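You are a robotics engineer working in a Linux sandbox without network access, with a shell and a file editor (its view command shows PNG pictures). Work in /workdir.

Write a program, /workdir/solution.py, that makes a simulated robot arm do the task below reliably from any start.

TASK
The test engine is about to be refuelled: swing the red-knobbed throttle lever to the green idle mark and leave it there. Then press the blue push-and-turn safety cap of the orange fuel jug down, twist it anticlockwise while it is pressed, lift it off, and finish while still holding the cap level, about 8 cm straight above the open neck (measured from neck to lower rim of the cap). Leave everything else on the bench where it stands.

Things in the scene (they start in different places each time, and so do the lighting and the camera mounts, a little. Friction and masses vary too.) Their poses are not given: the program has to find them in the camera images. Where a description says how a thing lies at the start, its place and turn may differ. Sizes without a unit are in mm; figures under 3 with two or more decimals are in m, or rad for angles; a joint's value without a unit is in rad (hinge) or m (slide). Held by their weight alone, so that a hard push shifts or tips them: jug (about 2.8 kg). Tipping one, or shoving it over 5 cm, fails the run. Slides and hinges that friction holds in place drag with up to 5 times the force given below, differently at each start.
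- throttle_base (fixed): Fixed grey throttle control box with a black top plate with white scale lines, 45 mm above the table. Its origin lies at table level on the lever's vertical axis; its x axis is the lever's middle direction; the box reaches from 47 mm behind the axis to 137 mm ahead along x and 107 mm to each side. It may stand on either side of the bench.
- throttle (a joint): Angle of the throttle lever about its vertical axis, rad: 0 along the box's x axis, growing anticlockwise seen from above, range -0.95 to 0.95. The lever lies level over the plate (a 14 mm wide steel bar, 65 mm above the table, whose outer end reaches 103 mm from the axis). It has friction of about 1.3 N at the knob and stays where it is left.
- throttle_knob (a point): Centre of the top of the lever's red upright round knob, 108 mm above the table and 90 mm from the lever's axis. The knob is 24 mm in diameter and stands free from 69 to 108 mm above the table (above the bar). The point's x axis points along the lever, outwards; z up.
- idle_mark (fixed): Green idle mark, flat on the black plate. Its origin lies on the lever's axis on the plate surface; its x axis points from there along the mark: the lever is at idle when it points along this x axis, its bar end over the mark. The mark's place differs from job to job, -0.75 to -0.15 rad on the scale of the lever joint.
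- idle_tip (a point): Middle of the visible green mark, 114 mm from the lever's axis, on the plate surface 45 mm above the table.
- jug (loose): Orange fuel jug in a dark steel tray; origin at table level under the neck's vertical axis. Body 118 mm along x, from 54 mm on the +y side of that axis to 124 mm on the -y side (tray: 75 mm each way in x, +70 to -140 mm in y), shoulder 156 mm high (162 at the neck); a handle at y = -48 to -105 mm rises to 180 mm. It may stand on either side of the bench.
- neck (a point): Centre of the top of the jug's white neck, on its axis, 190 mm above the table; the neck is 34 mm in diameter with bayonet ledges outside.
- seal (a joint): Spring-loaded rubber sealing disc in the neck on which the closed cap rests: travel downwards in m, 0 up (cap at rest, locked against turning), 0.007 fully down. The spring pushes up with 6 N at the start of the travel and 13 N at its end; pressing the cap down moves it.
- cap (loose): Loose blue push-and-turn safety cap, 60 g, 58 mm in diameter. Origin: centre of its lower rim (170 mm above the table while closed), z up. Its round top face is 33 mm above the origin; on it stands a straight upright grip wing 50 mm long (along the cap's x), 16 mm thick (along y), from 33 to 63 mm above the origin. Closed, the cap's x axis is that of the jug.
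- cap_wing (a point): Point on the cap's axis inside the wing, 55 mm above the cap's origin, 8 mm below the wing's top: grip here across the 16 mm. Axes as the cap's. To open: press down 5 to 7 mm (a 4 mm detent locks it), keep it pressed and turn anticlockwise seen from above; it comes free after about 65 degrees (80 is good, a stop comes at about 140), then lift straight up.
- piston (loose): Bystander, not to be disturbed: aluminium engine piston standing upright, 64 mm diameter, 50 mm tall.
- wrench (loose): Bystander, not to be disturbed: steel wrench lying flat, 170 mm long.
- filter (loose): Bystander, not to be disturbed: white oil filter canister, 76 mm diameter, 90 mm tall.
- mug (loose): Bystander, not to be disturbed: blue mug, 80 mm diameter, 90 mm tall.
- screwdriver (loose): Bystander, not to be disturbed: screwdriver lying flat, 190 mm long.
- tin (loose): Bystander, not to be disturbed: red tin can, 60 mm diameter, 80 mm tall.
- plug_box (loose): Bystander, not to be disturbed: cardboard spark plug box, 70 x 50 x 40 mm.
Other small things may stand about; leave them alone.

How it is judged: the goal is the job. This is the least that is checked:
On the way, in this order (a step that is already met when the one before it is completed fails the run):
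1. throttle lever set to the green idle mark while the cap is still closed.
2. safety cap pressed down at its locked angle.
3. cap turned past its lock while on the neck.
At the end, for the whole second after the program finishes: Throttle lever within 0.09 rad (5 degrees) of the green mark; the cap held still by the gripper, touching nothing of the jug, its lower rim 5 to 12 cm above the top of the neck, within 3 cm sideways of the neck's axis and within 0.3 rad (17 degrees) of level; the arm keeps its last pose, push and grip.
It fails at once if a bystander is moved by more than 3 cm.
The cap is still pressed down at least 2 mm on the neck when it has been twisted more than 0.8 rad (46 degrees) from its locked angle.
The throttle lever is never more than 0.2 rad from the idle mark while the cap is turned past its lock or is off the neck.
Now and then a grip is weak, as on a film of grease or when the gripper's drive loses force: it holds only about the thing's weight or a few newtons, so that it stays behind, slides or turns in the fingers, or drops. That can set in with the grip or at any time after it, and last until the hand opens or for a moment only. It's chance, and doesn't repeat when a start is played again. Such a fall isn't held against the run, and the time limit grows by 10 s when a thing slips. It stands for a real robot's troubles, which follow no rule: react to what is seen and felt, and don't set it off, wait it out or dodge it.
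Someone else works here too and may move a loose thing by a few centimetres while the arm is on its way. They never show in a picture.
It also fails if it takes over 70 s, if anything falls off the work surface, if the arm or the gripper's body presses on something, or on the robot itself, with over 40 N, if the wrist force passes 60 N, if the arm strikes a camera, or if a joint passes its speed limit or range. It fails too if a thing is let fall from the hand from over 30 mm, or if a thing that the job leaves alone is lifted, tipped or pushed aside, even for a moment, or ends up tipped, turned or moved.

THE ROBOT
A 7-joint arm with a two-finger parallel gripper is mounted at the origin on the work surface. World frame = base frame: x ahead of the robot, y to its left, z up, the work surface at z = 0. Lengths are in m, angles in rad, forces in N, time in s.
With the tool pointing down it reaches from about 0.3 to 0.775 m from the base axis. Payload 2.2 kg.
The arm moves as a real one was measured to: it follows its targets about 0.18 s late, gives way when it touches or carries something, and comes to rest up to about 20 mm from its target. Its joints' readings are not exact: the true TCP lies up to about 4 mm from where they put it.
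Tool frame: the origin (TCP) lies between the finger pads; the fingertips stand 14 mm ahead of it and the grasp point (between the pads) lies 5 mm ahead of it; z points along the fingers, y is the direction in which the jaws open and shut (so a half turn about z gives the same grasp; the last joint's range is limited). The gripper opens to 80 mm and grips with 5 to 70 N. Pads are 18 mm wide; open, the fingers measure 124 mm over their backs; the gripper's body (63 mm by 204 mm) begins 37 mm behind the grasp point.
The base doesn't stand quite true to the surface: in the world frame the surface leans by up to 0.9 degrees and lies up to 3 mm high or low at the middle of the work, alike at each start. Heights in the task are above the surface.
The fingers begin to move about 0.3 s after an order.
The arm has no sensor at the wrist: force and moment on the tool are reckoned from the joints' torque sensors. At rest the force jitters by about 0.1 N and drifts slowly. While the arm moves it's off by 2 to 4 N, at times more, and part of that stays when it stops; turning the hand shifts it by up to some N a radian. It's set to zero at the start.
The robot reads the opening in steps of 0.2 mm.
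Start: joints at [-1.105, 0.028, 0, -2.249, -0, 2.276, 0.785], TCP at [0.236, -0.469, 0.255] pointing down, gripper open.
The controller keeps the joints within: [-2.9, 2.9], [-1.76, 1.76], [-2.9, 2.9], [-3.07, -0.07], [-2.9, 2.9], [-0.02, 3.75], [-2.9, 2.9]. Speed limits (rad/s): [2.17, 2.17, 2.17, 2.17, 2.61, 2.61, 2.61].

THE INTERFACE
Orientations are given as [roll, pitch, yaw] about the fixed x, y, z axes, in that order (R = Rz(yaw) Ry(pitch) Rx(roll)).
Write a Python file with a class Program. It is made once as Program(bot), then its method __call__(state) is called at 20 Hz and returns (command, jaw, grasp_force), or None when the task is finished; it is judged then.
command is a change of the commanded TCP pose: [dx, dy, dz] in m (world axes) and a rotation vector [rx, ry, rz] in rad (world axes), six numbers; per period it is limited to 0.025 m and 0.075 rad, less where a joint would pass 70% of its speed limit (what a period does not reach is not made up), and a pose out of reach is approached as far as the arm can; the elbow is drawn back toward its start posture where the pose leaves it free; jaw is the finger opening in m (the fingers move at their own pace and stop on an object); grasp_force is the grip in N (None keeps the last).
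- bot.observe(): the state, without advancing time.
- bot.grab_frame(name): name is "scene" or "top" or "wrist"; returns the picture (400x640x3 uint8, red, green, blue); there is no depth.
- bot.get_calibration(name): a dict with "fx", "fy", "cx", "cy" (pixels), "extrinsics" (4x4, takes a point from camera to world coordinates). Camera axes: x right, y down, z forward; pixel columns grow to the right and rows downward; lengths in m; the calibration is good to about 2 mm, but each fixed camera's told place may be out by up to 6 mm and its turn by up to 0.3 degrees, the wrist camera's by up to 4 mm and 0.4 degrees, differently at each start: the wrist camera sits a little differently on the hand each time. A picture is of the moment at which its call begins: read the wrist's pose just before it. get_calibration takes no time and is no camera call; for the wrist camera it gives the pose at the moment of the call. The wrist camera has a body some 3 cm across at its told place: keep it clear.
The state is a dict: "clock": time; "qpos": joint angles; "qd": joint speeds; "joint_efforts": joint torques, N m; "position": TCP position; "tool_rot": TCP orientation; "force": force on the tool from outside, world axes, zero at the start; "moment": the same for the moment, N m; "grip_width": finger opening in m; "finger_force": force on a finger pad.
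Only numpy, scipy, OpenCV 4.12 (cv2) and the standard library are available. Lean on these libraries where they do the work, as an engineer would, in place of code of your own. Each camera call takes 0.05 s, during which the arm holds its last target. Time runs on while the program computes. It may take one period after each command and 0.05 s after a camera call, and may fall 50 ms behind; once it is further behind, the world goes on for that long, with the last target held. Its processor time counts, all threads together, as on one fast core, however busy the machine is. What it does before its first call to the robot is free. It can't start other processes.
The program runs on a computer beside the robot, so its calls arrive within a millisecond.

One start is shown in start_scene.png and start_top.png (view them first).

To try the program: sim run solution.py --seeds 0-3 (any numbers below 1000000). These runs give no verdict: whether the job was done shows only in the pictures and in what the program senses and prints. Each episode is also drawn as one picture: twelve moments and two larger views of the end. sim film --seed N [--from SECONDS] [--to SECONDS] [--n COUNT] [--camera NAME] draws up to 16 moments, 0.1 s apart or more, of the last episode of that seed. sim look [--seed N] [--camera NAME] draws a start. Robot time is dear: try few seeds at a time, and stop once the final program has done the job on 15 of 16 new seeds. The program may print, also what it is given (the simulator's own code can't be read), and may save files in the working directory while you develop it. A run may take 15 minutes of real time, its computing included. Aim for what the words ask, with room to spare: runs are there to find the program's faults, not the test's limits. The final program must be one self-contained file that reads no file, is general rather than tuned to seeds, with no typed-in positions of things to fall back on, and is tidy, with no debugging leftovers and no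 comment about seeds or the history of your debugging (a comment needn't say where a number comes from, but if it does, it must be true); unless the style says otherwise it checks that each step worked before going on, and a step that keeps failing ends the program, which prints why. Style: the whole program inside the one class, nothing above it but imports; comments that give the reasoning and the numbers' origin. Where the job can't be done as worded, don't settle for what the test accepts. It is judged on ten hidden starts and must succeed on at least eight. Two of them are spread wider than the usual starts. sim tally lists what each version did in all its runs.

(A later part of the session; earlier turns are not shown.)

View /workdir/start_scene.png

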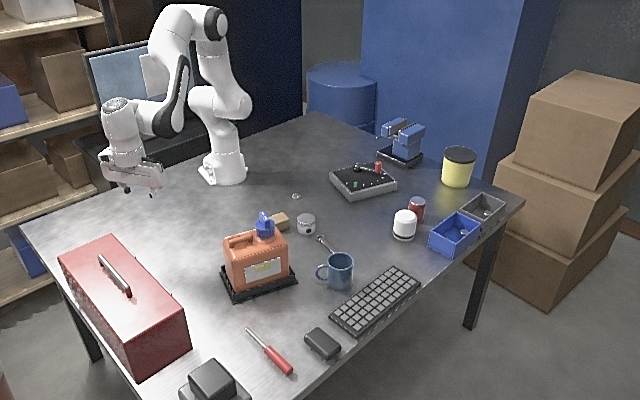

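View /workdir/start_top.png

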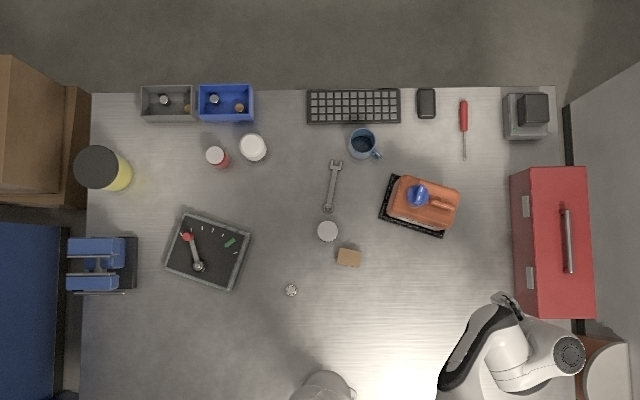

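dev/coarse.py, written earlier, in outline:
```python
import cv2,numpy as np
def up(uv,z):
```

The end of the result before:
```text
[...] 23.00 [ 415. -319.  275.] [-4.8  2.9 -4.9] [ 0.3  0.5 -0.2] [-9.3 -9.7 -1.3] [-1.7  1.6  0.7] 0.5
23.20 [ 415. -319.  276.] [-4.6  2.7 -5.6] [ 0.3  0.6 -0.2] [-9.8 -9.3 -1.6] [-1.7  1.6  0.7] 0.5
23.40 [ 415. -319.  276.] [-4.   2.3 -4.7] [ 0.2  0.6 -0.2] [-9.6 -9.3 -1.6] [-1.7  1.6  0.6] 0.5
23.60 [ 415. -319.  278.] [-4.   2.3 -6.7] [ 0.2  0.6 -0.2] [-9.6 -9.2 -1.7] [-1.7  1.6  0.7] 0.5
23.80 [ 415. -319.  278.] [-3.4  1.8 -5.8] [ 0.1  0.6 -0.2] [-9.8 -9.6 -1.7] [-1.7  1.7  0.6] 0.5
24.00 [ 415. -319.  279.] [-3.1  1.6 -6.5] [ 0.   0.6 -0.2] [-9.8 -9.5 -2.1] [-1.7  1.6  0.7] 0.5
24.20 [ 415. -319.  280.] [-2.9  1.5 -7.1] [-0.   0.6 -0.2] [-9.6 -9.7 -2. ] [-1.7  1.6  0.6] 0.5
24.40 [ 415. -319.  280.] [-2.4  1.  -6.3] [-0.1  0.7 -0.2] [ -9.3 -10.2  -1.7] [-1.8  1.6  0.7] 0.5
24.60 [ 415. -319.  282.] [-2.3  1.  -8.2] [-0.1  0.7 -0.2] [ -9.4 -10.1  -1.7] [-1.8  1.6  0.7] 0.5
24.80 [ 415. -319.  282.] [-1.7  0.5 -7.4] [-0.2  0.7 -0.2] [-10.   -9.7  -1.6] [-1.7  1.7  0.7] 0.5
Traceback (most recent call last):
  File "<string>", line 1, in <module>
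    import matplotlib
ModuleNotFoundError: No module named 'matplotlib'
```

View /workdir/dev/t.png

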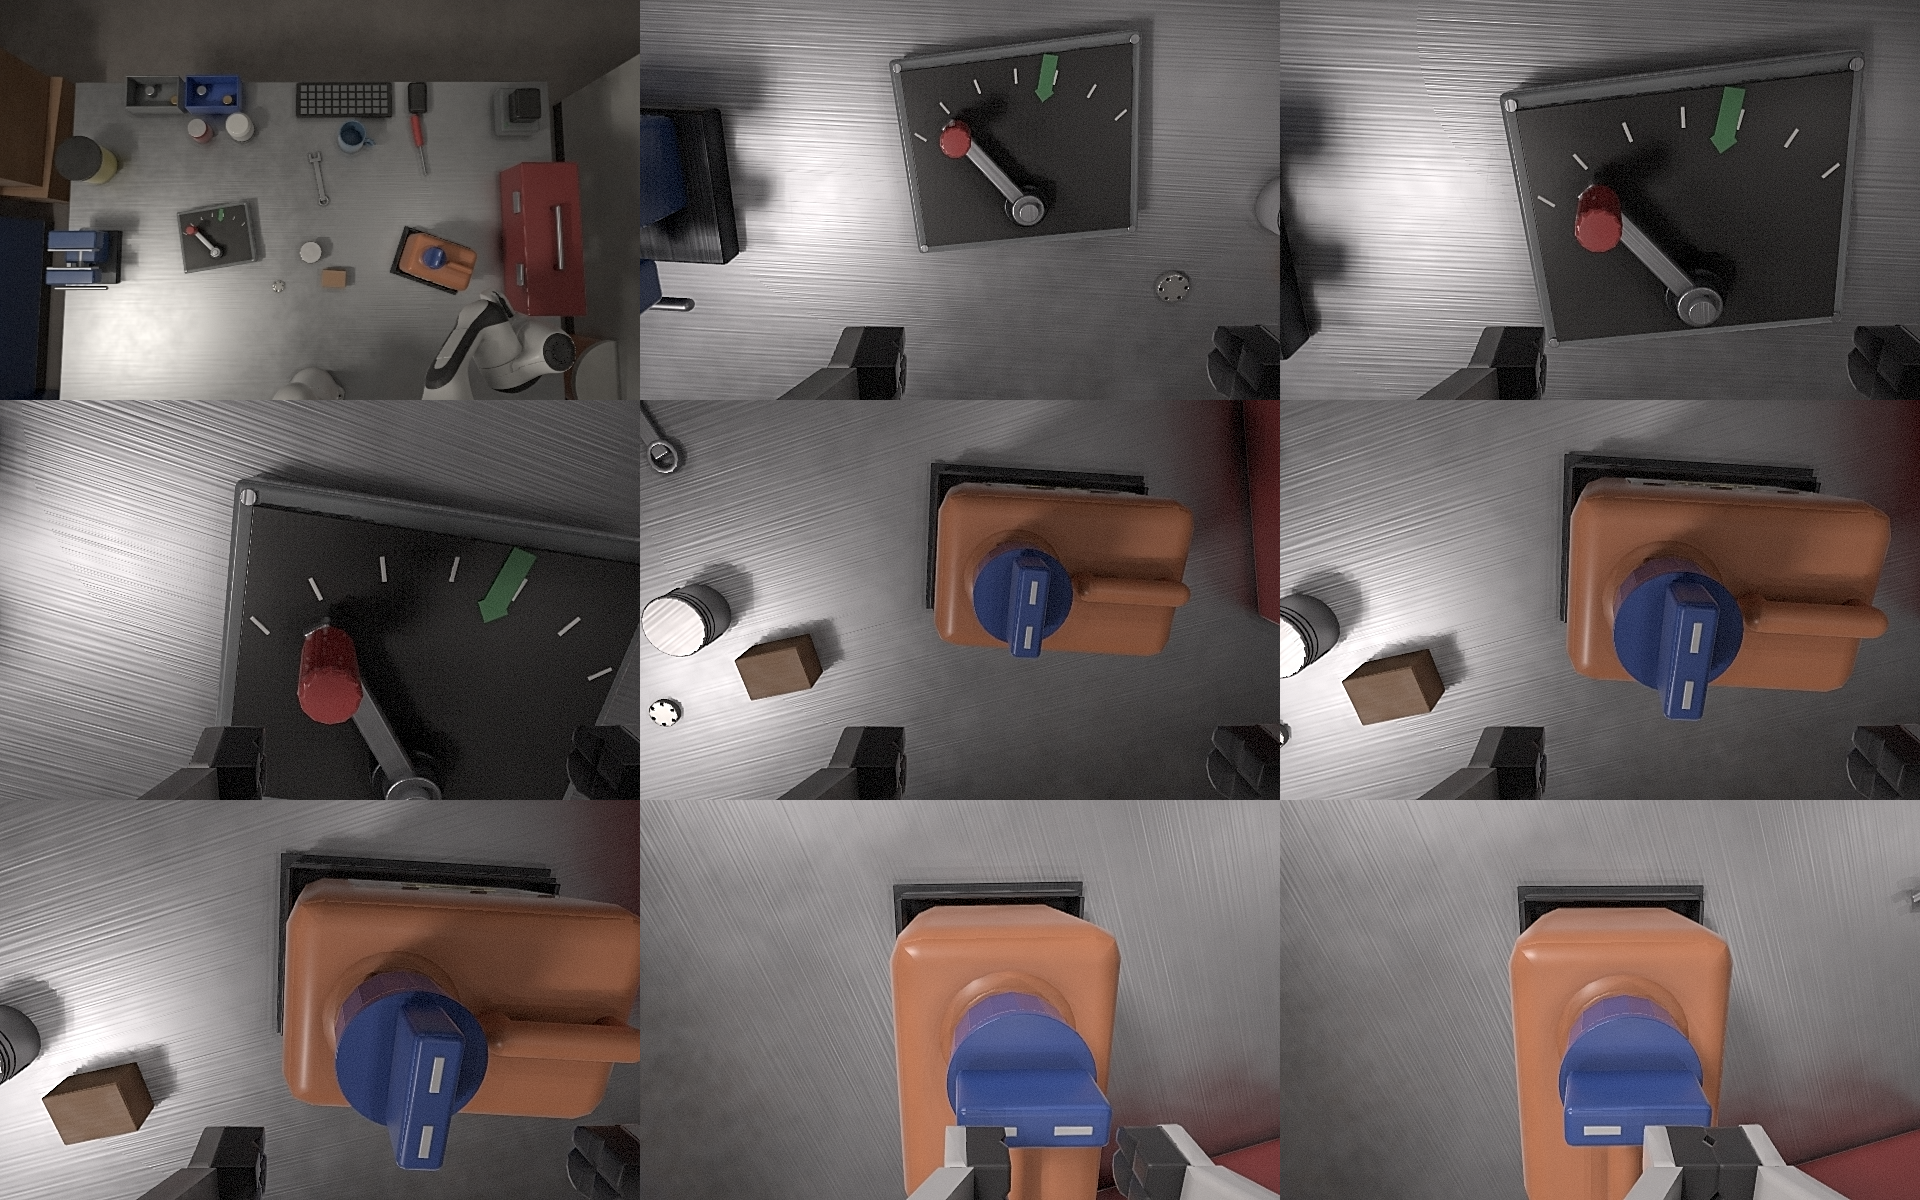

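```bash
cd /workdir; cat > dev/v2.py <<'E'
import pickle,numpy as np,cv2
from scipy.optimize import least_squares
np.set_printoptions(precision=2,suppress=True,linewidth=200)
log,pics=pickle.load(open('data/ex1.pkl','rb'))
def P(c):
    K=np.array([[c['fx'],0,c['cx']],[0,c['fy'],c['cy']],[0,0,1]]);return K@np.linalg.inv(c['extrinsics'])[:3]
def rect(p,z,cx,cy,s,n=600):
    M=np.array([[0,-s,cx+s*n/2],[-s,0,cy+s*n/2],[0,0,z],[0,0,1]])
    return cv2.warpPerspective(p[4],P(p[2])@M,(n,n),flags=cv2.INTER_CUBIC|cv2.WARP_INVERSE_MAP)[...,::-1]
a=[rect(pics[1],.045,.47,.31,.0004),rect(pics[2],.045,.47,.31,.0004),rect(pics[2],.069,.47,.31,.0004)]
b=[rect(pics[i],.233,.403,-.319,.0002) for i in (4,5,6)]
cv2.imwrite('dev/t.png',np.vstack([np.hstack(a),np.hstack(b)]))
# lag model
t=np.array([l[0]['clock'] for l in log]);c=np.array([l[1] for l in log]);m=np.array([l[0]['position'] for l in log])
def sim(x):
    y=np.zeros_like(c);a=c[0].copy();b=a.copy()
    for i in range(len(c)):
        y[i]=b
        for k in range(int(round((t[min(i+1,len(t)-1)]-t[i])/.05))):
            b=b+x[1]*(a-b);a=a+x[0]*(c[i]-a)
    return (y-m).ravel()*1000
r=least_squares(sim,[.5,.5]);print(r.x,r.fun.reshape(-1,3).std(0),abs(r.fun).max())
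E
python3 dev/v2.py
```

View /workdir/dev/t.png

```text
[0.41 0.41] [5.41 3.58 3.18] 17.564162988375763
```

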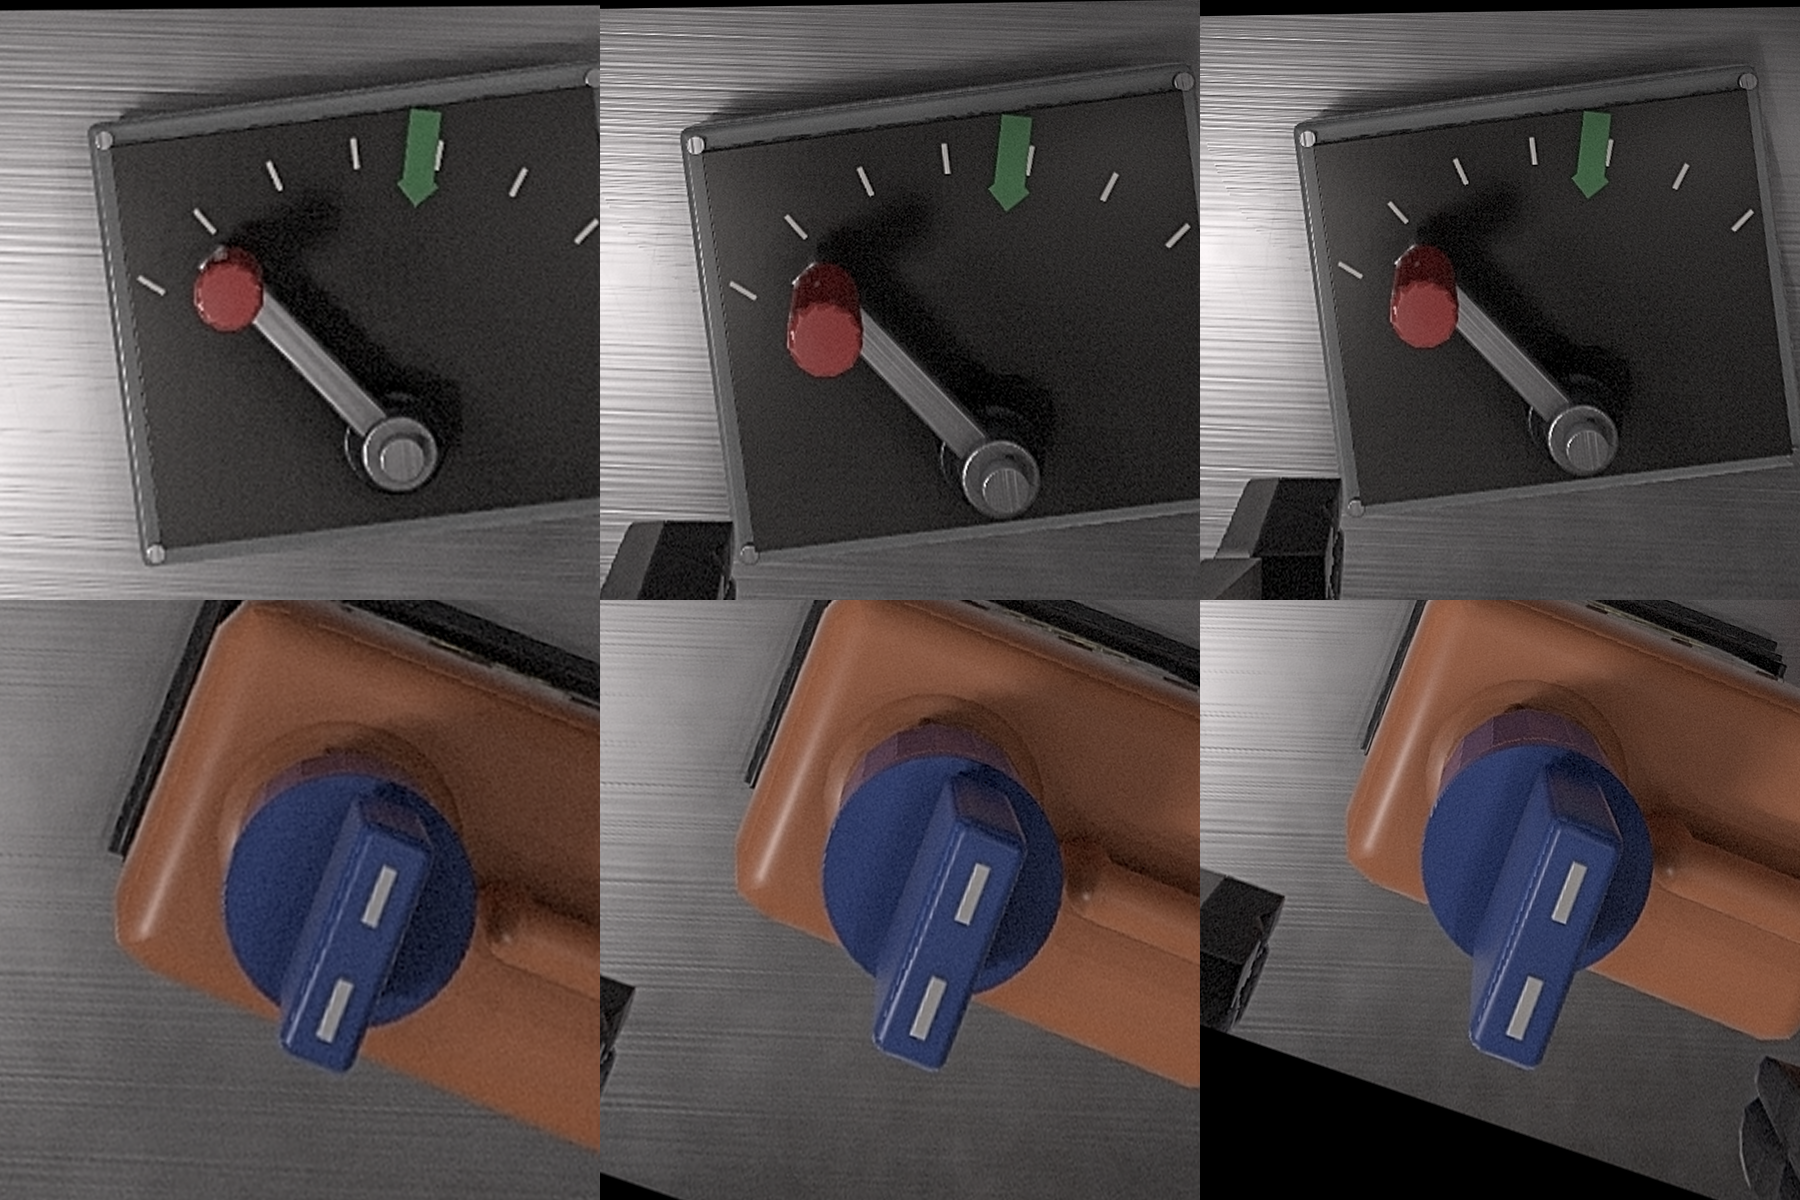

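```bash
cd /workdir; cat > solution.py <<'E'
from itertools import combinations
from types import SimpleNamespace

import cv2
import numpy as np
from scipy.ndimage import maximum_filter
from scipy.optimize import least_squares
from scipy.spatial.transform import Rotation


class Program:
    PERIOD = 0.05
    REACH = 0.80
    PLATE_Z = 0.045
    KNOB_Z = 0.108
    KNOB_RADIUS = 0.012
    LEVER = 0.090
    SHOULDER_Z = 0.156
    WING_Z = 0.233
    CAP_RADIUS = 0.029
    MARK_CENTRE = 0.110
    DASH_PITCH = 0.024
    DASH_LENGTH = 0.012
    TRAVEL_Z = 0.35
    HOVER_Z = 0.29
    TWIST = np.radians(88)
    PRESS = 19.0
    FREE_GAIN = np.full(6, 0.15)

    def __init__(self, bot):
        self.bot = bot
        self.state = bot.observe()
        roll, pitch, yaw = self.state["tool_rot"]
        self.ref = np.r_[self.state["position"], self.wrap(roll - np.pi), pitch, yaw]
        self.sent = self.ref.copy()
        self.lagged = [self.ref.copy(), self.ref.copy()]
        self.gain = self.FREE_GAIN
        self.jaw, self.grip_force = 0.08, 20.0
        self.mount = np.zeros(6)
        self.steps = self.job()

    def __call__(self, state):
        for _ in range(round((state["clock"] - self.state["clock"]) / self.PERIOD)):
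            self.lagged[1] += 0.41 * (self.lagged[0] - self.lagged[1])
            self.lagged[0] += 0.41 * (self.sent - self.lagged[0])
        self.state = state
        try:
            next(self.steps)
        except StopIteration:
            return None
        except RuntimeError as why:
            print(f"Gave up at {state['clock']:.1f} s: {why}")
            return None
        turn = self.rotation(self.ref) * self.rotation(self.sent).inv()
        command = np.r_[self.ref[:3] - self.sent[:3], turn.as_rotvec()]
        command += self.gain * np.clip(self.error(self.lagged[1]), -0.02, 0.02)
        self.sent = self.ref.copy()
        return command, self.jaw, self.grip_force

    def say(self, text):
        print(f"{self.state['clock']:5.1f} s  {text}")

    # ---------------------------------------------------------------- job

    def job(self):
        top = self.look("top")
        mark = self.spot_mark(top)
        cap, jug = self.spot_jug(top)
        yield from self.move(np.r_[self.ref[:2], self.TRAVEL_Z, 0, 0, self.ref[5]])
        yield from self.set_throttle(mark, jug)
        yield from self.take_cap(cap)

    def set_throttle(self, mark, jug):
        for yaw in (0.0, 1.2, -0.8):
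            yield from self.go(self.down(mark, self.TRAVEL_Z, yaw), 0.006)
            view = self.look("wrist")
            box = self.guess_throttle(view)
            if box is not None:
                break
        else:
            raise RuntimeError("the wrist camera does not find the lever and its mark")
        offset = self.clear_grip(box, jug)
        views = [view]
        yaw = box[3] + offset
        for look_yaw in (yaw - 1.3 * np.sign(yaw - self.ref[5]), yaw):
            yield from self.go(self.down(self.knob(box), self.HOVER_Z, look_yaw), 0.006)
            views.append(self.look("wrist"))
        box = self.fit_throttle(views, box)
        for _ in range(4):
            yield from self.swing(box, offset)
            box[3] = box[4] + self.lever_error(self.look("wrist"), box)
            self.say(f"lever {box[3] - box[4]:+.3f} rad from the idle mark")
            if abs(box[3] - box[4]) < 0.035:
                return
        raise RuntimeError("the lever does not stay on the idle mark")

    def clear_grip(self, box, jug):
        def room(offset):
            gaps = []
            for angle in np.linspace(box[3], box[4], 7):
                knob = box[:2] + self.LEVER * self.unit(angle)
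                yaw = angle + offset
                if abs(self.mid_yaw(knob) - yaw) > 2.6:
                    return -1.0
                x, y = (jug - knob) @ self.unit(yaw), (jug - knob) @ self.unit(yaw + np.pi / 2)
                gaps.append(np.maximum(abs(x) - 0.032, abs(y) - 0.102).min())
                gaps.append(np.hypot(x - 0.069, y - 0.024).min() - 0.02)
            return min(*gaps, 0.06)
        return max(np.radians([0, 30, -30, 60, -60, 90, -90]), key=room)

    def swing(self, box, offset):
        def at(angle, z):
            return self.down(box[:2] + self.LEVER * self.unit(angle), z, angle + offset)
        start, idle = box[3], box[4]
        z = self.KNOB_Z + box[2] - 0.010
        self.jaw = 0.06
        yield from self.go(at(start, z + 0.045), 0.004)
        landed = yield from self.descend(at(start, z), 0.002)
        if landed and (yield from self.close(2 * self.KNOB_RADIUS, 20.0)):
            self.gain = np.full(6, 0.1)
            for share in self.profile(0.6 + abs(idle - start) / 0.6):
                self.ref = at(start + share * (idle - start), z)
                yield
            yield from self.settle(0.001)
        yield from self.release(0.06)
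        yield from self.move(np.r_[self.ref[:2], z + 0.04, self.ref[3:]])
        yield from self.go(np.r_[self.ref[:2], self.HOVER_Z, self.ref[3:]], 0.006)

    def take_cap(self, near):
        self.jaw = 0.08
        locked = None
        for _ in range(4):
            wing = yield from self.survey_cap(near)
            near = wing[:2]
            locked = wing[3] if locked is None else locked
            self.jaw = 0.045
            yield from self.go(self.down(wing, wing[2] + 0.03, wing[3]), 0.002)
            landed = yield from self.descend(self.down(wing, wing[2] - 0.007, wing[3]), 0.0007)
            zero = self.state["force"][2]
            if landed and (yield from self.close(0.016, 50.0)):
                self.look("wrist")
                rest = self.ref.copy()
                self.gain = np.array([0.08, 0.08, 0, 0.1, 0.1, 0.1])
                for _ in range(80):
                    push = self.state["force"][2] - zero
                    self.ref[2] -= np.clip(1.2e-4 * (self.PRESS - push), -0.001, 0.001)
                    if push > self.PRESS - 2:
                        break
                    yield
                self.say(f"pressed {1000 * (rest[2] - self.state['position'][2]):.1f} mm")
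                self.look("wrist")
                for share in np.r_[self.profile(2.0), np.ones(8)]:
                    push = self.state["force"][2] - zero
                    self.ref[2] -= np.clip(0.6e-4 * (self.PRESS - push), -0.001, 0.001)
                    self.ref[5] = rest[5] + share * self.TWIST
                    yield
                self.look("wrist")
                yield from self.move(np.r_[rest[:3], self.ref[3:]], 0.04)
                self.gain = self.FREE_GAIN
                self.look("wrist")
                yield from self.move(self.ref + [0, 0, 0.03, 0, 0, 0], 0.04)
                self.look("wrist")
                yield from self.move(self.ref + [0, 0, 0.07, 0, 0, 0], 0.1)
                yield from self.settle(0.002)
                self.look("wrist")
                return
            yield from self.release(0.045)
            yield from self.move(np.r_[self.ref[:2], self.HOVER_Z, self.ref[3:]])
        raise RuntimeError("the cap does not come off")

    def survey_cap(self, near):
        yield from self.go(self.down(near, self.TRAVEL_Z, 0.0), 0.006)
        views = [self.look("wrist")]
        wing = self.guess_wing(views[0], self.WING_Z)
        if wing is None:
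            raise RuntimeError("no cap")
        middle = self.mid_yaw(wing) - self.TWIST / 2
        wing[3] = middle + self.wrap(2 * (wing[3] - middle)) / 2
        for yaw in (wing[3] + self.TWIST, wing[3]):
            yield from self.go(self.down(wing, wing[2] + 0.06, yaw), 0.004)
            views.append(self.look("wrist"))
        return self.fit_wing(views, wing)

    # ------------------------------------------------------------- motion

    @staticmethod
    def wrap(angle):
        return (angle + np.pi) % (2 * np.pi) - np.pi

    @staticmethod
    def unit(angle):
        return np.array([np.cos(angle), np.sin(angle)])

    @staticmethod
    def down(xy, z, yaw):
        return np.array([xy[0], xy[1], z, 0.0, 0.0, yaw])

    @staticmethod
    def rotation(pose):
        return Rotation.from_euler("xyz", pose[3:] + [np.pi, 0, 0])

    @staticmethod
    def mid_yaw(xy):
        return np.arctan2(xy[1], xy[0]) + np.pi / 4

    def error(self, pose):
        turn = self.rotation(pose) * Rotation.from_euler("xyz", self.state["tool_rot"]).inv()
        return np.r_[pose[:3] - self.state["position"], turn.as_rotvec()]

    def profile(self, seconds):
        t = np.linspace(0, 1, max(3, round(seconds / self.PERIOD)) + 1)[1:]
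        return t * t * (3 - 2 * t)

    def path(self, pose, speed):
        way = pose - self.ref
        seconds = max(1.5 * np.linalg.norm(way[:3]) / speed, 1.5 * np.linalg.norm(way[3:]) / 1.3,
                      2 * np.sqrt(np.linalg.norm(way[:3])))
        return self.ref + np.outer(self.profile(seconds), way)

    def move(self, pose, speed=0.4):
        for self.ref in self.path(pose, speed):
            yield

    def settle(self, tolerance, seconds=2.0):
        calm = 0
        for _ in range(round(seconds / self.PERIOD)):
            miss = self.error(self.ref)
            near = np.linalg.norm(miss[:3]) < tolerance and np.linalg.norm(miss[3:]) < 8 * tolerance
            calm = calm + 1 if near and abs(self.state["qd"]).max() < 0.04 else 0
            if calm >= 2:
                return
            yield

    def go(self, pose, tolerance):
        yield from self.move(pose)
        yield from self.settle(tolerance)

    def descend(self, pose, tolerance):
        zero = self.state["force"][2]
        for self.ref in np.r_[self.path(pose, 0.06), [pose] * 5]:
            if self.state["force"][2] - zero > 8:
                self.say("the fingers met something on the way down")
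                return False
            yield
        yield from self.settle(tolerance)
        return True

    def close(self, width, force):
        self.jaw, self.grip_force = 0.0, force
        for _ in range(30):
            yield
            if self.state["finger_force"] > 0.7 * force:
                break
        yield
        return abs(self.state["grip_width"] - width) < 0.003

    def release(self, width):
        self.jaw = width
        for _ in range(30):
            yield
            if self.state["grip_width"] > width - 0.01:
                break
        self.gain = self.FREE_GAIN

    # ------------------------------------------------------------ cameras

    def look(self, name):
        cal = self.bot.get_calibration(name)
        rgb = cv2.GaussianBlur(self.bot.grab_frame(name).astype(np.float32), (0, 0), 0.8)
        return SimpleNamespace(rgb=rgb, told=np.array(cal["extrinsics"]), wrist=name == "wrist",
                               focal=np.array([cal["fx"], cal["fy"]]),
                               centre=np.array([cal["cx"], cal["cy"]]))

    def camera(self, view, mount=None):
        axes, place = view.told[:3, :3], view.told[:3, 3]
        if not view.wrist:
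            return axes, place
        mount = self.mount if mount is None else mount
        return axes @ cv2.Rodrigues(mount[3:])[0], place + axes @ mount[:3]

    def project(self, view, points, mount=None):
        axes, place = self.camera(view, mount)
        local = (np.asarray(points) - place) @ axes
        return view.centre + view.focal * local[..., :2] / local[..., 2:]

    def on_plane(self, view, pixels, z):
        axes, place = self.camera(view)
        rays = ((np.asarray(pixels) - view.centre) / view.focal) @ axes[:, :2].T + axes[:, 2]
        return place[:2] + rays[..., :2] * (z - place[2]) / rays[..., 2:]

    @staticmethod
    def blobs(mask, least):
        count, labels, stats, _ = cv2.connectedComponentsWithStats(mask.astype(np.uint8))
        found = []
        for label in range(1, count):
            x, y, w, h, area = stats[label]
            if area >= least:
                found.append(np.argwhere(labels[y:y + h, x:x + w] == label)[:, ::-1] + [x, y])
        return found

    @staticmethod
    def whole(view, pixels):
        return pixels.min() > 0 and (pixels.max(0) < np.array(view.rgb.shape[1::-1]) - 1).all()

    @staticmethod
    def shape(points):
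        spread, axes = np.linalg.eigh(np.cov(points.T))
        width, length = np.sqrt(12 * np.maximum(spread, 0))
        return points.mean(0), axes[:, 1], length, width

    @staticmethod
    def greenness(view):
        r, g, b = cv2.split(view.rgb)
        return np.maximum(g - np.maximum(r, b), 0)

    @staticmethod
    def red(view):
        r, g, b = cv2.split(view.rgb)
        return (r - g > 0.18 * r + 8) & (abs(g - b) < 0.25 * (r - g))

    @staticmethod
    def orange(view):
        r, g, b = cv2.split(view.rgb)
        return (r - b > 0.35 * r + 8) & (g - b > 0.15 * (r - b)) & (g - b < 0.5 * (r - b))

    @staticmethod
    def blue(view):
        r, g, b = cv2.split(view.rgb)
        return (b - r > 0.2 * b + 6) & (b - g > 0.5 * (b - r))

    def spot_mark(self, view):
        green = cv2.GaussianBlur(self.greenness(view), (0, 0), 1.0)
        green -= cv2.blur(green, (21, 21))
        peaks = np.argwhere((green == maximum_filter(green, 15)) & (green > 4))
        reds = [self.on_plane(view, blob.mean(0), self.KNOB_Z)
                for blob in self.blobs(self.red(view), 15) if len(blob) < 200]
        marks = []
        for row, column in peaks:
            xy = self.on_plane(view, [column, row], self.PLATE_Z)
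            if np.linalg.norm(xy) < self.REACH + 0.05:
                knob_near = any(np.linalg.norm(red - xy) < 0.18 for red in reds)
                marks.append((knob_near, green[row, column], *xy))
        if not marks:
            raise RuntimeError("no green idle mark in sight")
        return np.array(max(marks)[2:])

    def spot_jug(self, view):
        orange = self.orange(view)
        around = cv2.blur(orange.astype(np.float32), (41, 41))
        caps = [blob.mean(0) for blob in self.blobs(self.blue(view), 100) if len(blob) < 900]
        cap = max(caps, key=lambda p: around[int(p[1]), int(p[0])], default=None)
        if cap is None or around[int(cap[1]), int(cap[0])] < 0.1:
            raise RuntimeError("no blue cap on an orange jug in sight")
        body = max(self.blobs(orange, 20),
                   key=lambda blob: (np.linalg.norm(blob - cap, axis=1) < 25).sum())
        return self.on_plane(view, cap, self.WING_Z - 0.025), self.on_plane(view, body, self.SHOULDER_Z)

    def find_marks(self, view, z):
        green = self.greenness(view)
        green -= np.median(green)
        marks = []
        for blob in self.blobs(green > 6, 100):
            strength = green[blob[:, 1], blob[:, 0]]
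            points = self.on_plane(view, blob[strength > 0.4 * np.percentile(strength, 80)], z)
            _, _, length, width = self.shape(points)
            if 0.015 < length < 0.05 and 0.007 < width < 0.018 and self.whole(view, blob):
                marks.append(points)
        return marks

    def find_knobs(self, view, z):
        knobs = []
        for blob in self.blobs(self.red(view), 300):
            if len(blob) > 8000 or not self.whole(view, blob):
                continue
            filled = np.zeros(view.rgb.shape[:2], np.uint8)
            cv2.fillConvexPoly(filled, cv2.convexHull(blob.astype(np.int32)), 1)
            outline = cv2.findContours(filled, cv2.RETR_EXTERNAL, cv2.CHAIN_APPROX_NONE)[0][0][:, 0]
            rim = self.on_plane(view, outline, z)
            away = rim.mean(0) - self.camera(view)[1][:2]
            depth = rim @ away / np.linalg.norm(away)
            rim = rim[depth > depth.max() - 1.15 * self.KNOB_RADIUS]
            fit = least_squares(lambda c: np.linalg.norm(rim - c[:2], axis=1) - c[2],
                                np.r_[rim.mean(0), self.KNOB_RADIUS], loss="soft_l1", f_scale=0.0005)
            if abs(fit.x[2] - self.KNOB_RADIUS) < 0.0025 and fit.fun.std() < 0.001:
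                knobs.append(fit.x[:2])
        return knobs

    def knob(self, box):
        return np.r_[box[:2] + self.LEVER * self.unit(box[3]), self.KNOB_Z + box[2]]

    def guess_throttle(self, view):
        best, least = None, 0.015
        knobs = self.find_knobs(view, self.KNOB_Z)
        for points in self.find_marks(view, self.PLATE_Z):
            centre, along, _, _ = self.shape(points)
            for outwards in (along, -along):
                axis = centre - self.MARK_CENTRE * outwards
                for knob in knobs:
                    misfit = abs(np.linalg.norm(knob - axis) - self.LEVER)
                    if misfit < least:
                        idle = np.arctan2(*outwards[::-1])
                        lever = idle + self.wrap(np.arctan2(*(knob - axis)[::-1]) - idle)
                        best, least = np.r_[axis, 0.0, lever, idle], misfit
        return best

    def adjust(self, misses, guess, spread):
        mount_spread = np.r_[np.full(3, 0.0025), np.full(3, 0.004)]
        scale = np.r_[mount_spread, spread]
        start = np.r_[np.zeros(6), guess]

        def residuals(steps):
            values = start + steps * scale
            return np.r_[misses(values[6:], values[:6]) / 0.7, steps]
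        steps = least_squares(residuals, np.zeros(len(start)), method="lm").x
        values = start + steps * scale
        worst = abs(misses(values[6:], values[:6])).max()
        self.say(f"fit {np.round(values[:3]*1000,1)} {np.round(np.degrees(values[3:6]),2)} {np.round(values[6:],4)} worst {worst:.2f} n {len(misses(values[6:], values[:6]))}")
        return values[6:], values[:6], worst

    def fit_throttle(self, views, box):
        def mark_point(box, radius):
            return np.r_[box[:2] + radius * self.unit(box[4]), self.PLATE_Z + box[2]]
        knobs, marks = [], []
        for view in views:
            for xy in self.find_knobs(view, self.KNOB_Z):
                if np.linalg.norm(xy - self.knob(box)[:2]) < 0.025:
                    knobs.append((view, self.project(view, np.r_[xy, self.KNOB_Z])))
            for points in self.find_marks(view, self.PLATE_Z):
                centre, along, length, _ = self.shape(points)
                if length > 0.03 and np.linalg.norm(centre - mark_point(box, self.MARK_CENTRE)[:2]) < 0.025:
                    marks.append((view, self.project(view, np.r_[centre, self.PLATE_Z]),
                                  np.arctan2(*along[::-1])))

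        def misses(box, mount):
            out = [self.project(view, self.knob(box), mount) - pixel for view, pixel in knobs]
            for view, pixel, heading in marks:
                out.append(self.project(view, mark_point(box, self.MARK_CENTRE), mount) - pixel)
                out.append([40 * self.wrap(2 * (heading - box[4])) / 2])
            return np.concatenate(out)
        box, self.mount, worst = self.adjust(misses, box, [0.05, 0.05, 0.005, 0.5, 0.5])
        return box

    def lever_error(self, view, box):
        def bearing(points):
            return self.wrap(np.arctan2(*(points - box[:2]).T[::-1]) - box[4])
        knobs = [xy for xy in self.find_knobs(view, self.KNOB_Z + box[2])
                 if abs(np.linalg.norm(xy - box[:2]) - self.LEVER) < 0.012]
        if not knobs:
            raise RuntimeError("the knob is out of sight")
        mark = 0.0
        for points in self.find_marks(view, self.PLATE_Z + box[2]):
            outer = points[np.linalg.norm(points - box[:2], axis=1) > 0.112]
            if len(outer) > 50 and abs(bearing(outer).mean()) < 0.1:
                mark = bearing(outer).mean()
        self.say(f"mark {mark:.3f} knob r {np.linalg.norm(knobs[0] - box[:2]):.4f}")
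        return bearing(knobs[0]) - mark

    def find_dashes(self, view):
        blue = self.blue(view).astype(np.uint8)
        white = cv2.morphologyEx(view.rgb.min(2), cv2.MORPH_TOPHAT, np.ones((31, 31), np.uint8))
        near_blue = cv2.morphologyEx(blue, cv2.MORPH_CLOSE, np.ones((31, 31), np.uint8)) > 0
        dashes = []
        for blob in self.blobs(near_blue & (blue == 0) & (white > 10), 15):
            level = white[blob[:, 1], blob[:, 0]]
            blob = blob[level > 0.5 * np.percentile(level, 80)]
            if len(blob) >= 10:
                dashes.append(blob)
        return dashes

    def find_wing(self, view, z):
        best, least = None, 0.6
        dashes = [self.shape(self.on_plane(view, blob, z)) for blob in self.find_dashes(view)
                  if self.whole(view, blob)]
        for pair in combinations(dashes, 2):
            step = pair[1][0] - pair[0][0]
            pitch = np.linalg.norm(step)
            misfit = sum(abs(length / pitch - 0.5) * 2 + abs(width / pitch - 1 / 6) * 2
                         + np.arccos(min(1, abs(along @ step) / pitch))
                         for _, along, length, width in pair)
            if misfit < least and 0.35 < pitch / self.DASH_PITCH < 1.4:
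                best, least = np.array([pair[0][0], pair[1][0]]), misfit
        self.misfit = least
        return best

    def guess_wing(self, view, z):
        ends = self.find_wing(view, z)
        if ends is None:
            return None
        eye = self.camera(view)[1]
        step = ends[1] - ends[0]
        middle = eye + (np.r_[ends.mean(0), z] - eye) * self.DASH_PITCH / np.linalg.norm(step)
        return np.r_[middle, np.arctan2(*step[::-1])]

    def fit_wing(self, views, wing):
        seen = []
        for view in views:
            ends = self.find_wing(view, wing[2])
            if ends is not None:
                ends = ends[np.argsort(ends @ self.unit(wing[3]))]
                seen.append((view, self.project(view, np.c_[ends, [wing[2]] * 2])))

        def misses(wing, mount):
            half = np.r_[self.DASH_PITCH / 2 * self.unit(wing[3]), 0]
            return np.ravel([self.project(view, [wing[:3] - half, wing[:3] + half], mount) - pixels
                             for view, pixels in seen])
        wing, self.mount, worst = self.adjust(misses, wing, [0.05, 0.05, 0.02, 0.5])
        return wing
E
cat > dev/harness.py <<'E'

import pickle, os, time
_Base = Program
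class Program(_Base):
    def __init__(s, bot):
        s.log=[]; s.pics=[]
        class B:
            observe=staticmethod(bot.observe); get_calibration=staticmethod(bot.get_calibration)
            def grab_frame(_, n):
                c=bot.get_calibration(n); st=bot.observe(); im=bot.grab_frame(n); s.pics.append((n,c,st,im,s.mount.copy())); return im
        super().__init__(B())
    def hook(s, st, r): return r
    def __call__(s, st):
        try: r=s.hook(st,super().__call__(st))
        except Exception:
            import traceback; print(traceback.format_exc()); r=None
        s.log.append((st,s.ref.copy(),r))
        if r is None or (st['clock']>69 and not hasattr(s,'dumped')):
            s.dumped=1
            for n in ('scene','top'): s.bot.grab_frame(n)
            name='/workdir/data/run_%d.pkl'%int(time.time()*10); pickle.dump((s.log,s.pics),open(name,'wb')); print(name)
        return r
E
cat > dev/off.py <<'E'
import sys,pickle,numpy as np,cv2
sys.path.insert(0,'/workdir')
from solution import Program
class Bot:
    def observe(s): return dict(clock=0,position=np.zeros(3),tool_rot=np.array([np.pi,0,0]))
    def get_calibration(s,n): return s.c
    def grab_frame(s,n): return s.im
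b=Bot();P=Program(b)
def V(n,c,im): b.c=c;b.im=im;return P.look(n)
E
cat > dev/t1.py <<'E'
from off import *
import coarse,time
np.set_printoptions(precision=4,suppress=True,linewidth=200)
for i in range(2,26):
    v=V('top',coarse.cal,cv2.imread(f'pics/look_{i}.png')[...,::-1]);c,j=P.spot_jug(v);print(i-2,P.spot_mark(v),c,len(j),j.min(0),j.max(0))
log,pics=pickle.load(open('data/ex1.pkl','rb'))
vs=[V(p[1],p[2],p[4]) for p in pics]
for v in vs[1:4]:
    t=time.time();print(P.guess_throttle(v),P.find_knobs(v,.108),[P.shape(m) for m in P.find_marks(v,.045)],time.time()-t)
t=time.time();P.fit_throttle(vs[1:4],P.guess_throttle(vs[1]));print(time.time()-t)
for v in vs[4:]: t=time.time();print(P.guess_wing(v,.233),P.misfit,time.time()-t)
P.fit_wing(vs[4:7],P.guess_wing(vs[4],.233))
E
python3 dev/t1.py
```

```text
0 [0.5308 0.2746] [ 0.4024 -0.3198] 2128 [ 0.3158 -0.4444] [ 0.4648 -0.2446]
1 [ 0.6147 -0.2162] [0.3969 0.3144] 1936 [0.3375 0.1865] [0.4796 0.3686]
2 [0.6087 0.2667] [ 0.5443 -0.3015] 1971 [ 0.4642 -0.4224] [ 0.6028 -0.2285]
3 [ 0.5591 -0.413 ] [0.4332 0.3131] 1954 [0.3822 0.1785] [0.4906 0.3587]
4 [0.5507 0.1228] [ 0.5349 -0.1985] 1805 [ 0.4541 -0.3202] [ 0.5951 -0.1406]
5 [ 0.5451 -0.2567] [0.5382 0.2159] 1900 [0.4705 0.0894] [0.595 0.267]
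6 [0.5517 0.2749] [ 0.5595 -0.1602] 1668 [ 0.4979 -0.28  ] [ 0.6121 -0.1107]
7 [ 0.6264 -0.2736] [0.4579 0.2316] 1791 [0.3815 0.1027] [0.5125 0.2847]
8 [0.65   0.0871] [ 0.4883 -0.1631] 1812 [ 0.4333 -0.28  ] [ 0.5586 -0.1077]
9 [ 0.5082 -0.4053] [0.5751 0.2705] 1929 [0.5009 0.1415] [0.6342 0.3249]
10 [0.6268 0.267 ] [ 0.6233 -0.202 ] 1820 [ 0.5445 -0.323 ] [ 0.6846 -0.1421]
11 [0.4642 0.1018] [ 0.4109 -0.3199] 1934 [ 0.3291 -0.4421] [ 0.4703 -0.2556]
12 [ 0.5243 -0.2382] [0.4186 0.3423] 2034 [0.3449 0.2032] [0.4778 0.3975]
Traceback (most recent call last):
  File "/workdir/dev/t1.py", line 5, in <module>
    v=V('top',coarse.cal,cv2.imread(f'pics/look_{i}.png')[...,::-1]);c,j=P.spot_jug(v);print(i-2,P.spot_mark(v),c,len(j),j.min(0),j.max(0))
                                                                         ~~~~~~~~~~^^^
  File "/workdir/solution.py", line 353, in spot_jug
    raise RuntimeError("no blue cap on an orange jug in sight")
RuntimeError: no blue cap on an orange jug in sight
```

```bash
cd /workdir; cat > dev/t2.py <<'E'
from off import *
import coarse,time
out=[]
for i in range(2,26):
    im=cv2.imread(f'pics/look_{i}.png')
    v=V('top',coarse.cal,im[...,::-1]);o=im//3;o[P.orange(v)]=(0,160,255);o[P.blue(v)]=(255,0,0);o[P.red(v)]=(0,0,255)
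    out.append(cv2.resize(o,None,fx=.6,fy=.6))
im=cv2.imread('pics/look_15.png');print(im[248,210:240:2])
out[0]=cv2.resize(im[220:280,195:291],(384,240),interpolation=cv2.INTER_CUBIC)
cv2.imwrite('dev/t.png',np.vstack([np.hstack(out[i*4:i*4+4]) for i in range(6)]))
E
python3 dev/t2.py
```

View /workdir/dev/t.png

```text
[[114 124 148]
 [129 124 136]
 [135 116 115]
 [128 105  99]
 [167 145 138]
 [155 134 128]
 [128 111 106]
 [ 97  86  83]
 [ 90  82  79]
 [ 97  88  85]
 [ 98  87  85]
 [ 97  90  92]
 [ 81  82  92]
 [ 71  78  93]
 [ 66  77  94]]
```

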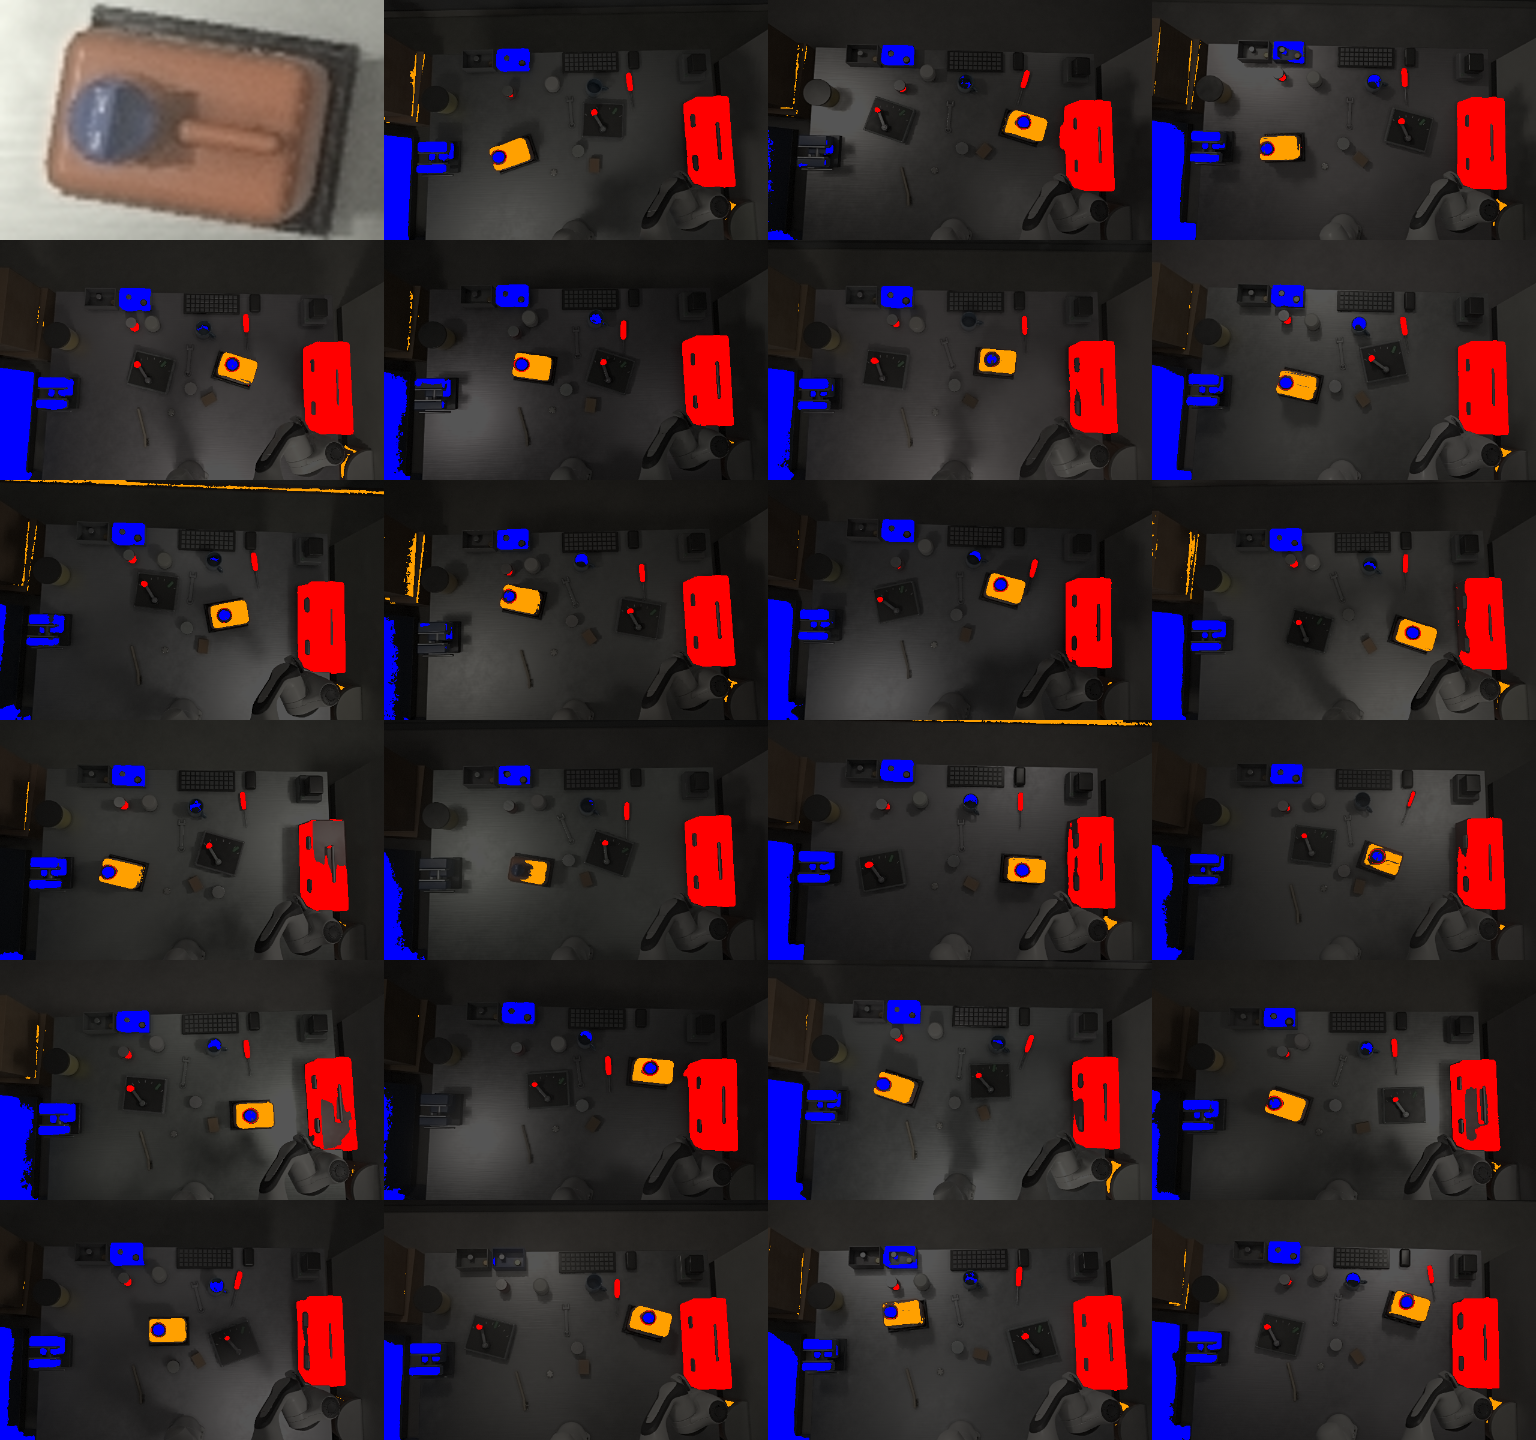

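```bash
cd /workdir; python3 - <<'E'
import re
s=open('solution.py').read()
s=s.replace("(r - b > 0.35 * r + 8) & (g - b > 0.15 * (r - b)) & (g - b < 0.5 * (r - b))","(r - b > 0.1 * r + 12) & (g - b > 0.15 * (r - b)) & (g - b < 0.5 * (r - b))")
s=s.replace("(b - r > 0.2 * b + 6) & (b - g > 0.5 * (b - r))","(b - r > 0.07 * b + 9) & (b - g > 0.5 * (b - r))")
s=s.replace("(r - g > 0.18 * r + 8)","(r - g > 0.1 * r + 10)")
a=s.index("    def spot_jug");b=s.index("    def find_marks")
s=s[:a]+'''    def spot_jug(self, view):
        orange = cv2.morphologyEx(self.orange(view).astype(np.uint8), cv2.MORPH_OPEN, np.ones((3, 3)))
        bodies = [blob for blob in self.blobs(orange, 400)
                  if np.linalg.norm(self.on_plane(view, blob.mean(0), self.SHOULDER_Z)) < self.REACH + 0.05]
        if not bodies:
            raise RuntimeError("no orange jug in sight")
        body = max(bodies, key=len)
        inside = np.zeros(orange.shape, np.uint8)
        cv2.fillConvexPoly(inside, cv2.convexHull(body.astype(np.int32)), 1)
        bluish = cv2.GaussianBlur(view.rgb[..., 2] - view.rgb[..., 0], (0, 0), 4)
        cap = cv2.minMaxLoc(bluish, inside)[3]
        return self.on_plane(view, cap, self.WING_Z - 0.025), self.on_plane(view, body, self.SHOULDER_Z)

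'''+s[b:]
a=s.index("    def find_dashes");b=s.index("    def find_wing")
s=s[:a]+'''    def find_dashes(self, view):
        window = np.ones((25, 25), np.uint8)
        on_blue = cv2.morphologyEx(self.blue(view).astype(np.uint8), cv2.MORPH_CLOSE, window)
        white = cv2.morphologyEx(view.rgb[..., 0], cv2.MORPH_TOPHAT, window) * on_blue
        return self.blobs((white > 12) & (white > 0.55 * cv2.dilate(white, np.ones((7, 7)))), 15)

'''+s[b:]
open('solution.py','w').write(s)
E
python3 dev/t1.py
```

```text
0 [0.5308 0.2746] [ 0.4037 -0.3194] 2752 [ 0.313  -0.4499] [ 0.4704 -0.2336]
1 [ 0.6147 -0.2162] [0.3956 0.318 ] 2609 [0.3295 0.1703] [0.485  0.3766]
2 [0.6087 0.2667] [ 0.5453 -0.3   ] 2613 [ 0.456  -0.4281] [ 0.6084 -0.2149]
3 [ 0.5591 -0.413 ] [0.4344 0.3162] 2703 [0.3746 0.1704] [0.4988 0.3669]
4 [0.5507 0.1228] [ 0.5354 -0.1995] 2451 [ 0.4432 -0.3258] [ 0.5979 -0.1296]
5 [ 0.5451 -0.2567] [0.5382 0.2187] 2433 [0.465  0.0811] [0.6005 0.2725]
6 [0.5517 0.2749] [ 0.5595 -0.1604] 2420 [ 0.487  -0.2858] [ 0.6204 -0.097 ]
7 [ 0.6264 -0.2736] [0.4597 0.2334] 2651 [0.3761 0.0892] [0.5234 0.2902]
8 [0.65   0.0871] [ 0.4882 -0.1643] 2462 [ 0.4225 -0.2856] [ 0.5641 -0.0966]
9 [ 0.5082 -0.4053] [0.5756 0.2744] 2527 [0.49   0.1306] [0.6371 0.3305]
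10 [0.6268 0.267 ] [ 0.6232 -0.2013] 2384 [ 0.5362 -0.3285] [ 0.6875 -0.1308]
11 [0.4642 0.1018] [ 0.4115 -0.3171] 2657 [ 0.3211 -0.4477] [ 0.4785 -0.2394]
12 [ 0.5243 -0.2382] [0.419  0.3393] 2708 [0.3369 0.1923] [0.4859 0.4029]
13 [ 0.5181 -0.265 ] [0.426  0.2381] 2346 [0.3547 0.0973] [0.4879 0.2868]
14 [0.4835 0.3183] [ 0.4221 -0.2938] 2652 [ 0.3587 -0.4163] [ 0.4871 -0.2177]
15 [0.5985 0.0811] [ 0.483  -0.1695] 2236 [ 0.3947 -0.2939] [ 0.5482 -0.1043]
16 [0.5389 0.1496] [ 0.3989 -0.2775] 2560 [ 0.3355 -0.3968] [ 0.4617 -0.2068]
17 [0.5682 0.0512] [ 0.6062 -0.3496] 2641 [ 0.5324 -0.4786] [ 0.6669 -0.2684]
18 [ 0.63   -0.1924] [0.5388 0.3131] 2566 [0.4495 0.1687] [0.6039 0.3761]
19 [ 0.4965 -0.372 ] [0.4548 0.2802] 2582 [0.3685 0.1381] [0.5237 0.3418]
20 [ 0.524  -0.2741] [0.5138 0.1215] 2397 [ 0.4538 -0.0012] [0.5746 0.1771]
21 [0.5494 0.376 ] [ 0.5636 -0.3403] 2783 [ 0.4776 -0.4706] [ 0.6305 -0.2509]
22 [ 0.523  -0.4178] [0.5942 0.2826] 2540 [0.5291 0.136 ] [0.6616 0.3376]
23 [0.5244 0.218 ] [ 0.636 -0.3  ] 2423 [ 0.544  -0.4261] [ 0.6982 -0.2193]
[ 0.4192  0.2743  0.      0.788  -0.1134] [array([0.4822, 0.3377])] [(array([0.5284, 0.2619]), array([-0.9936,  0.1132]), np.float64(0.03631051446620666), np.float64(0.013157613247979153))] 0.0576786994934082
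[ 0.4168  0.2771  0.      0.7842 -0.1063] [array([0.4808, 0.341 ])] [(array([0.5262, 0.2654]), array([-0.9944,  0.1061]), np.float64(0.036118500653542135), np.float64(0.013002760638381345))] 0.04238152503967285
[ 0.4158  0.2784  0.      0.7825 -0.1098] [array([0.4803, 0.3425])] [(array([0.5252, 0.2664]), array([-0.994 ,  0.1096]), np.float64(0.03603187562655684), np.float64(0.012907761185390814))] 0.04174947738647461
  0.0 s  fit [2.9 1.3 0.7] [-0.59 -0.69 -0.39] [ 0.413   0.2766 -0.0011  0.7808 -0.1063] worst 1.59 n 15
0.0954427719116211
[ 0.391  -0.3292  0.2381  2.773 ] 0.2684408345795998 0.013267278671264648
[ 0.3924 -0.3288  0.2375  2.7769] 0.19576701636803173 0.01028585433959961
[ 0.3927 -0.3286  0.2366  2.7802] 0.2096674274983319 0.010808229446411133
None 0.6 0.010291337966918945
None 0.6 0.009588479995727539
  0.0 s  fit [-0.   0.4 -0.1] [ 0.07 -0.78 -0.26] [ 0.3937 -0.3268  0.2333  2.7702] worst 1.39 n 12
```

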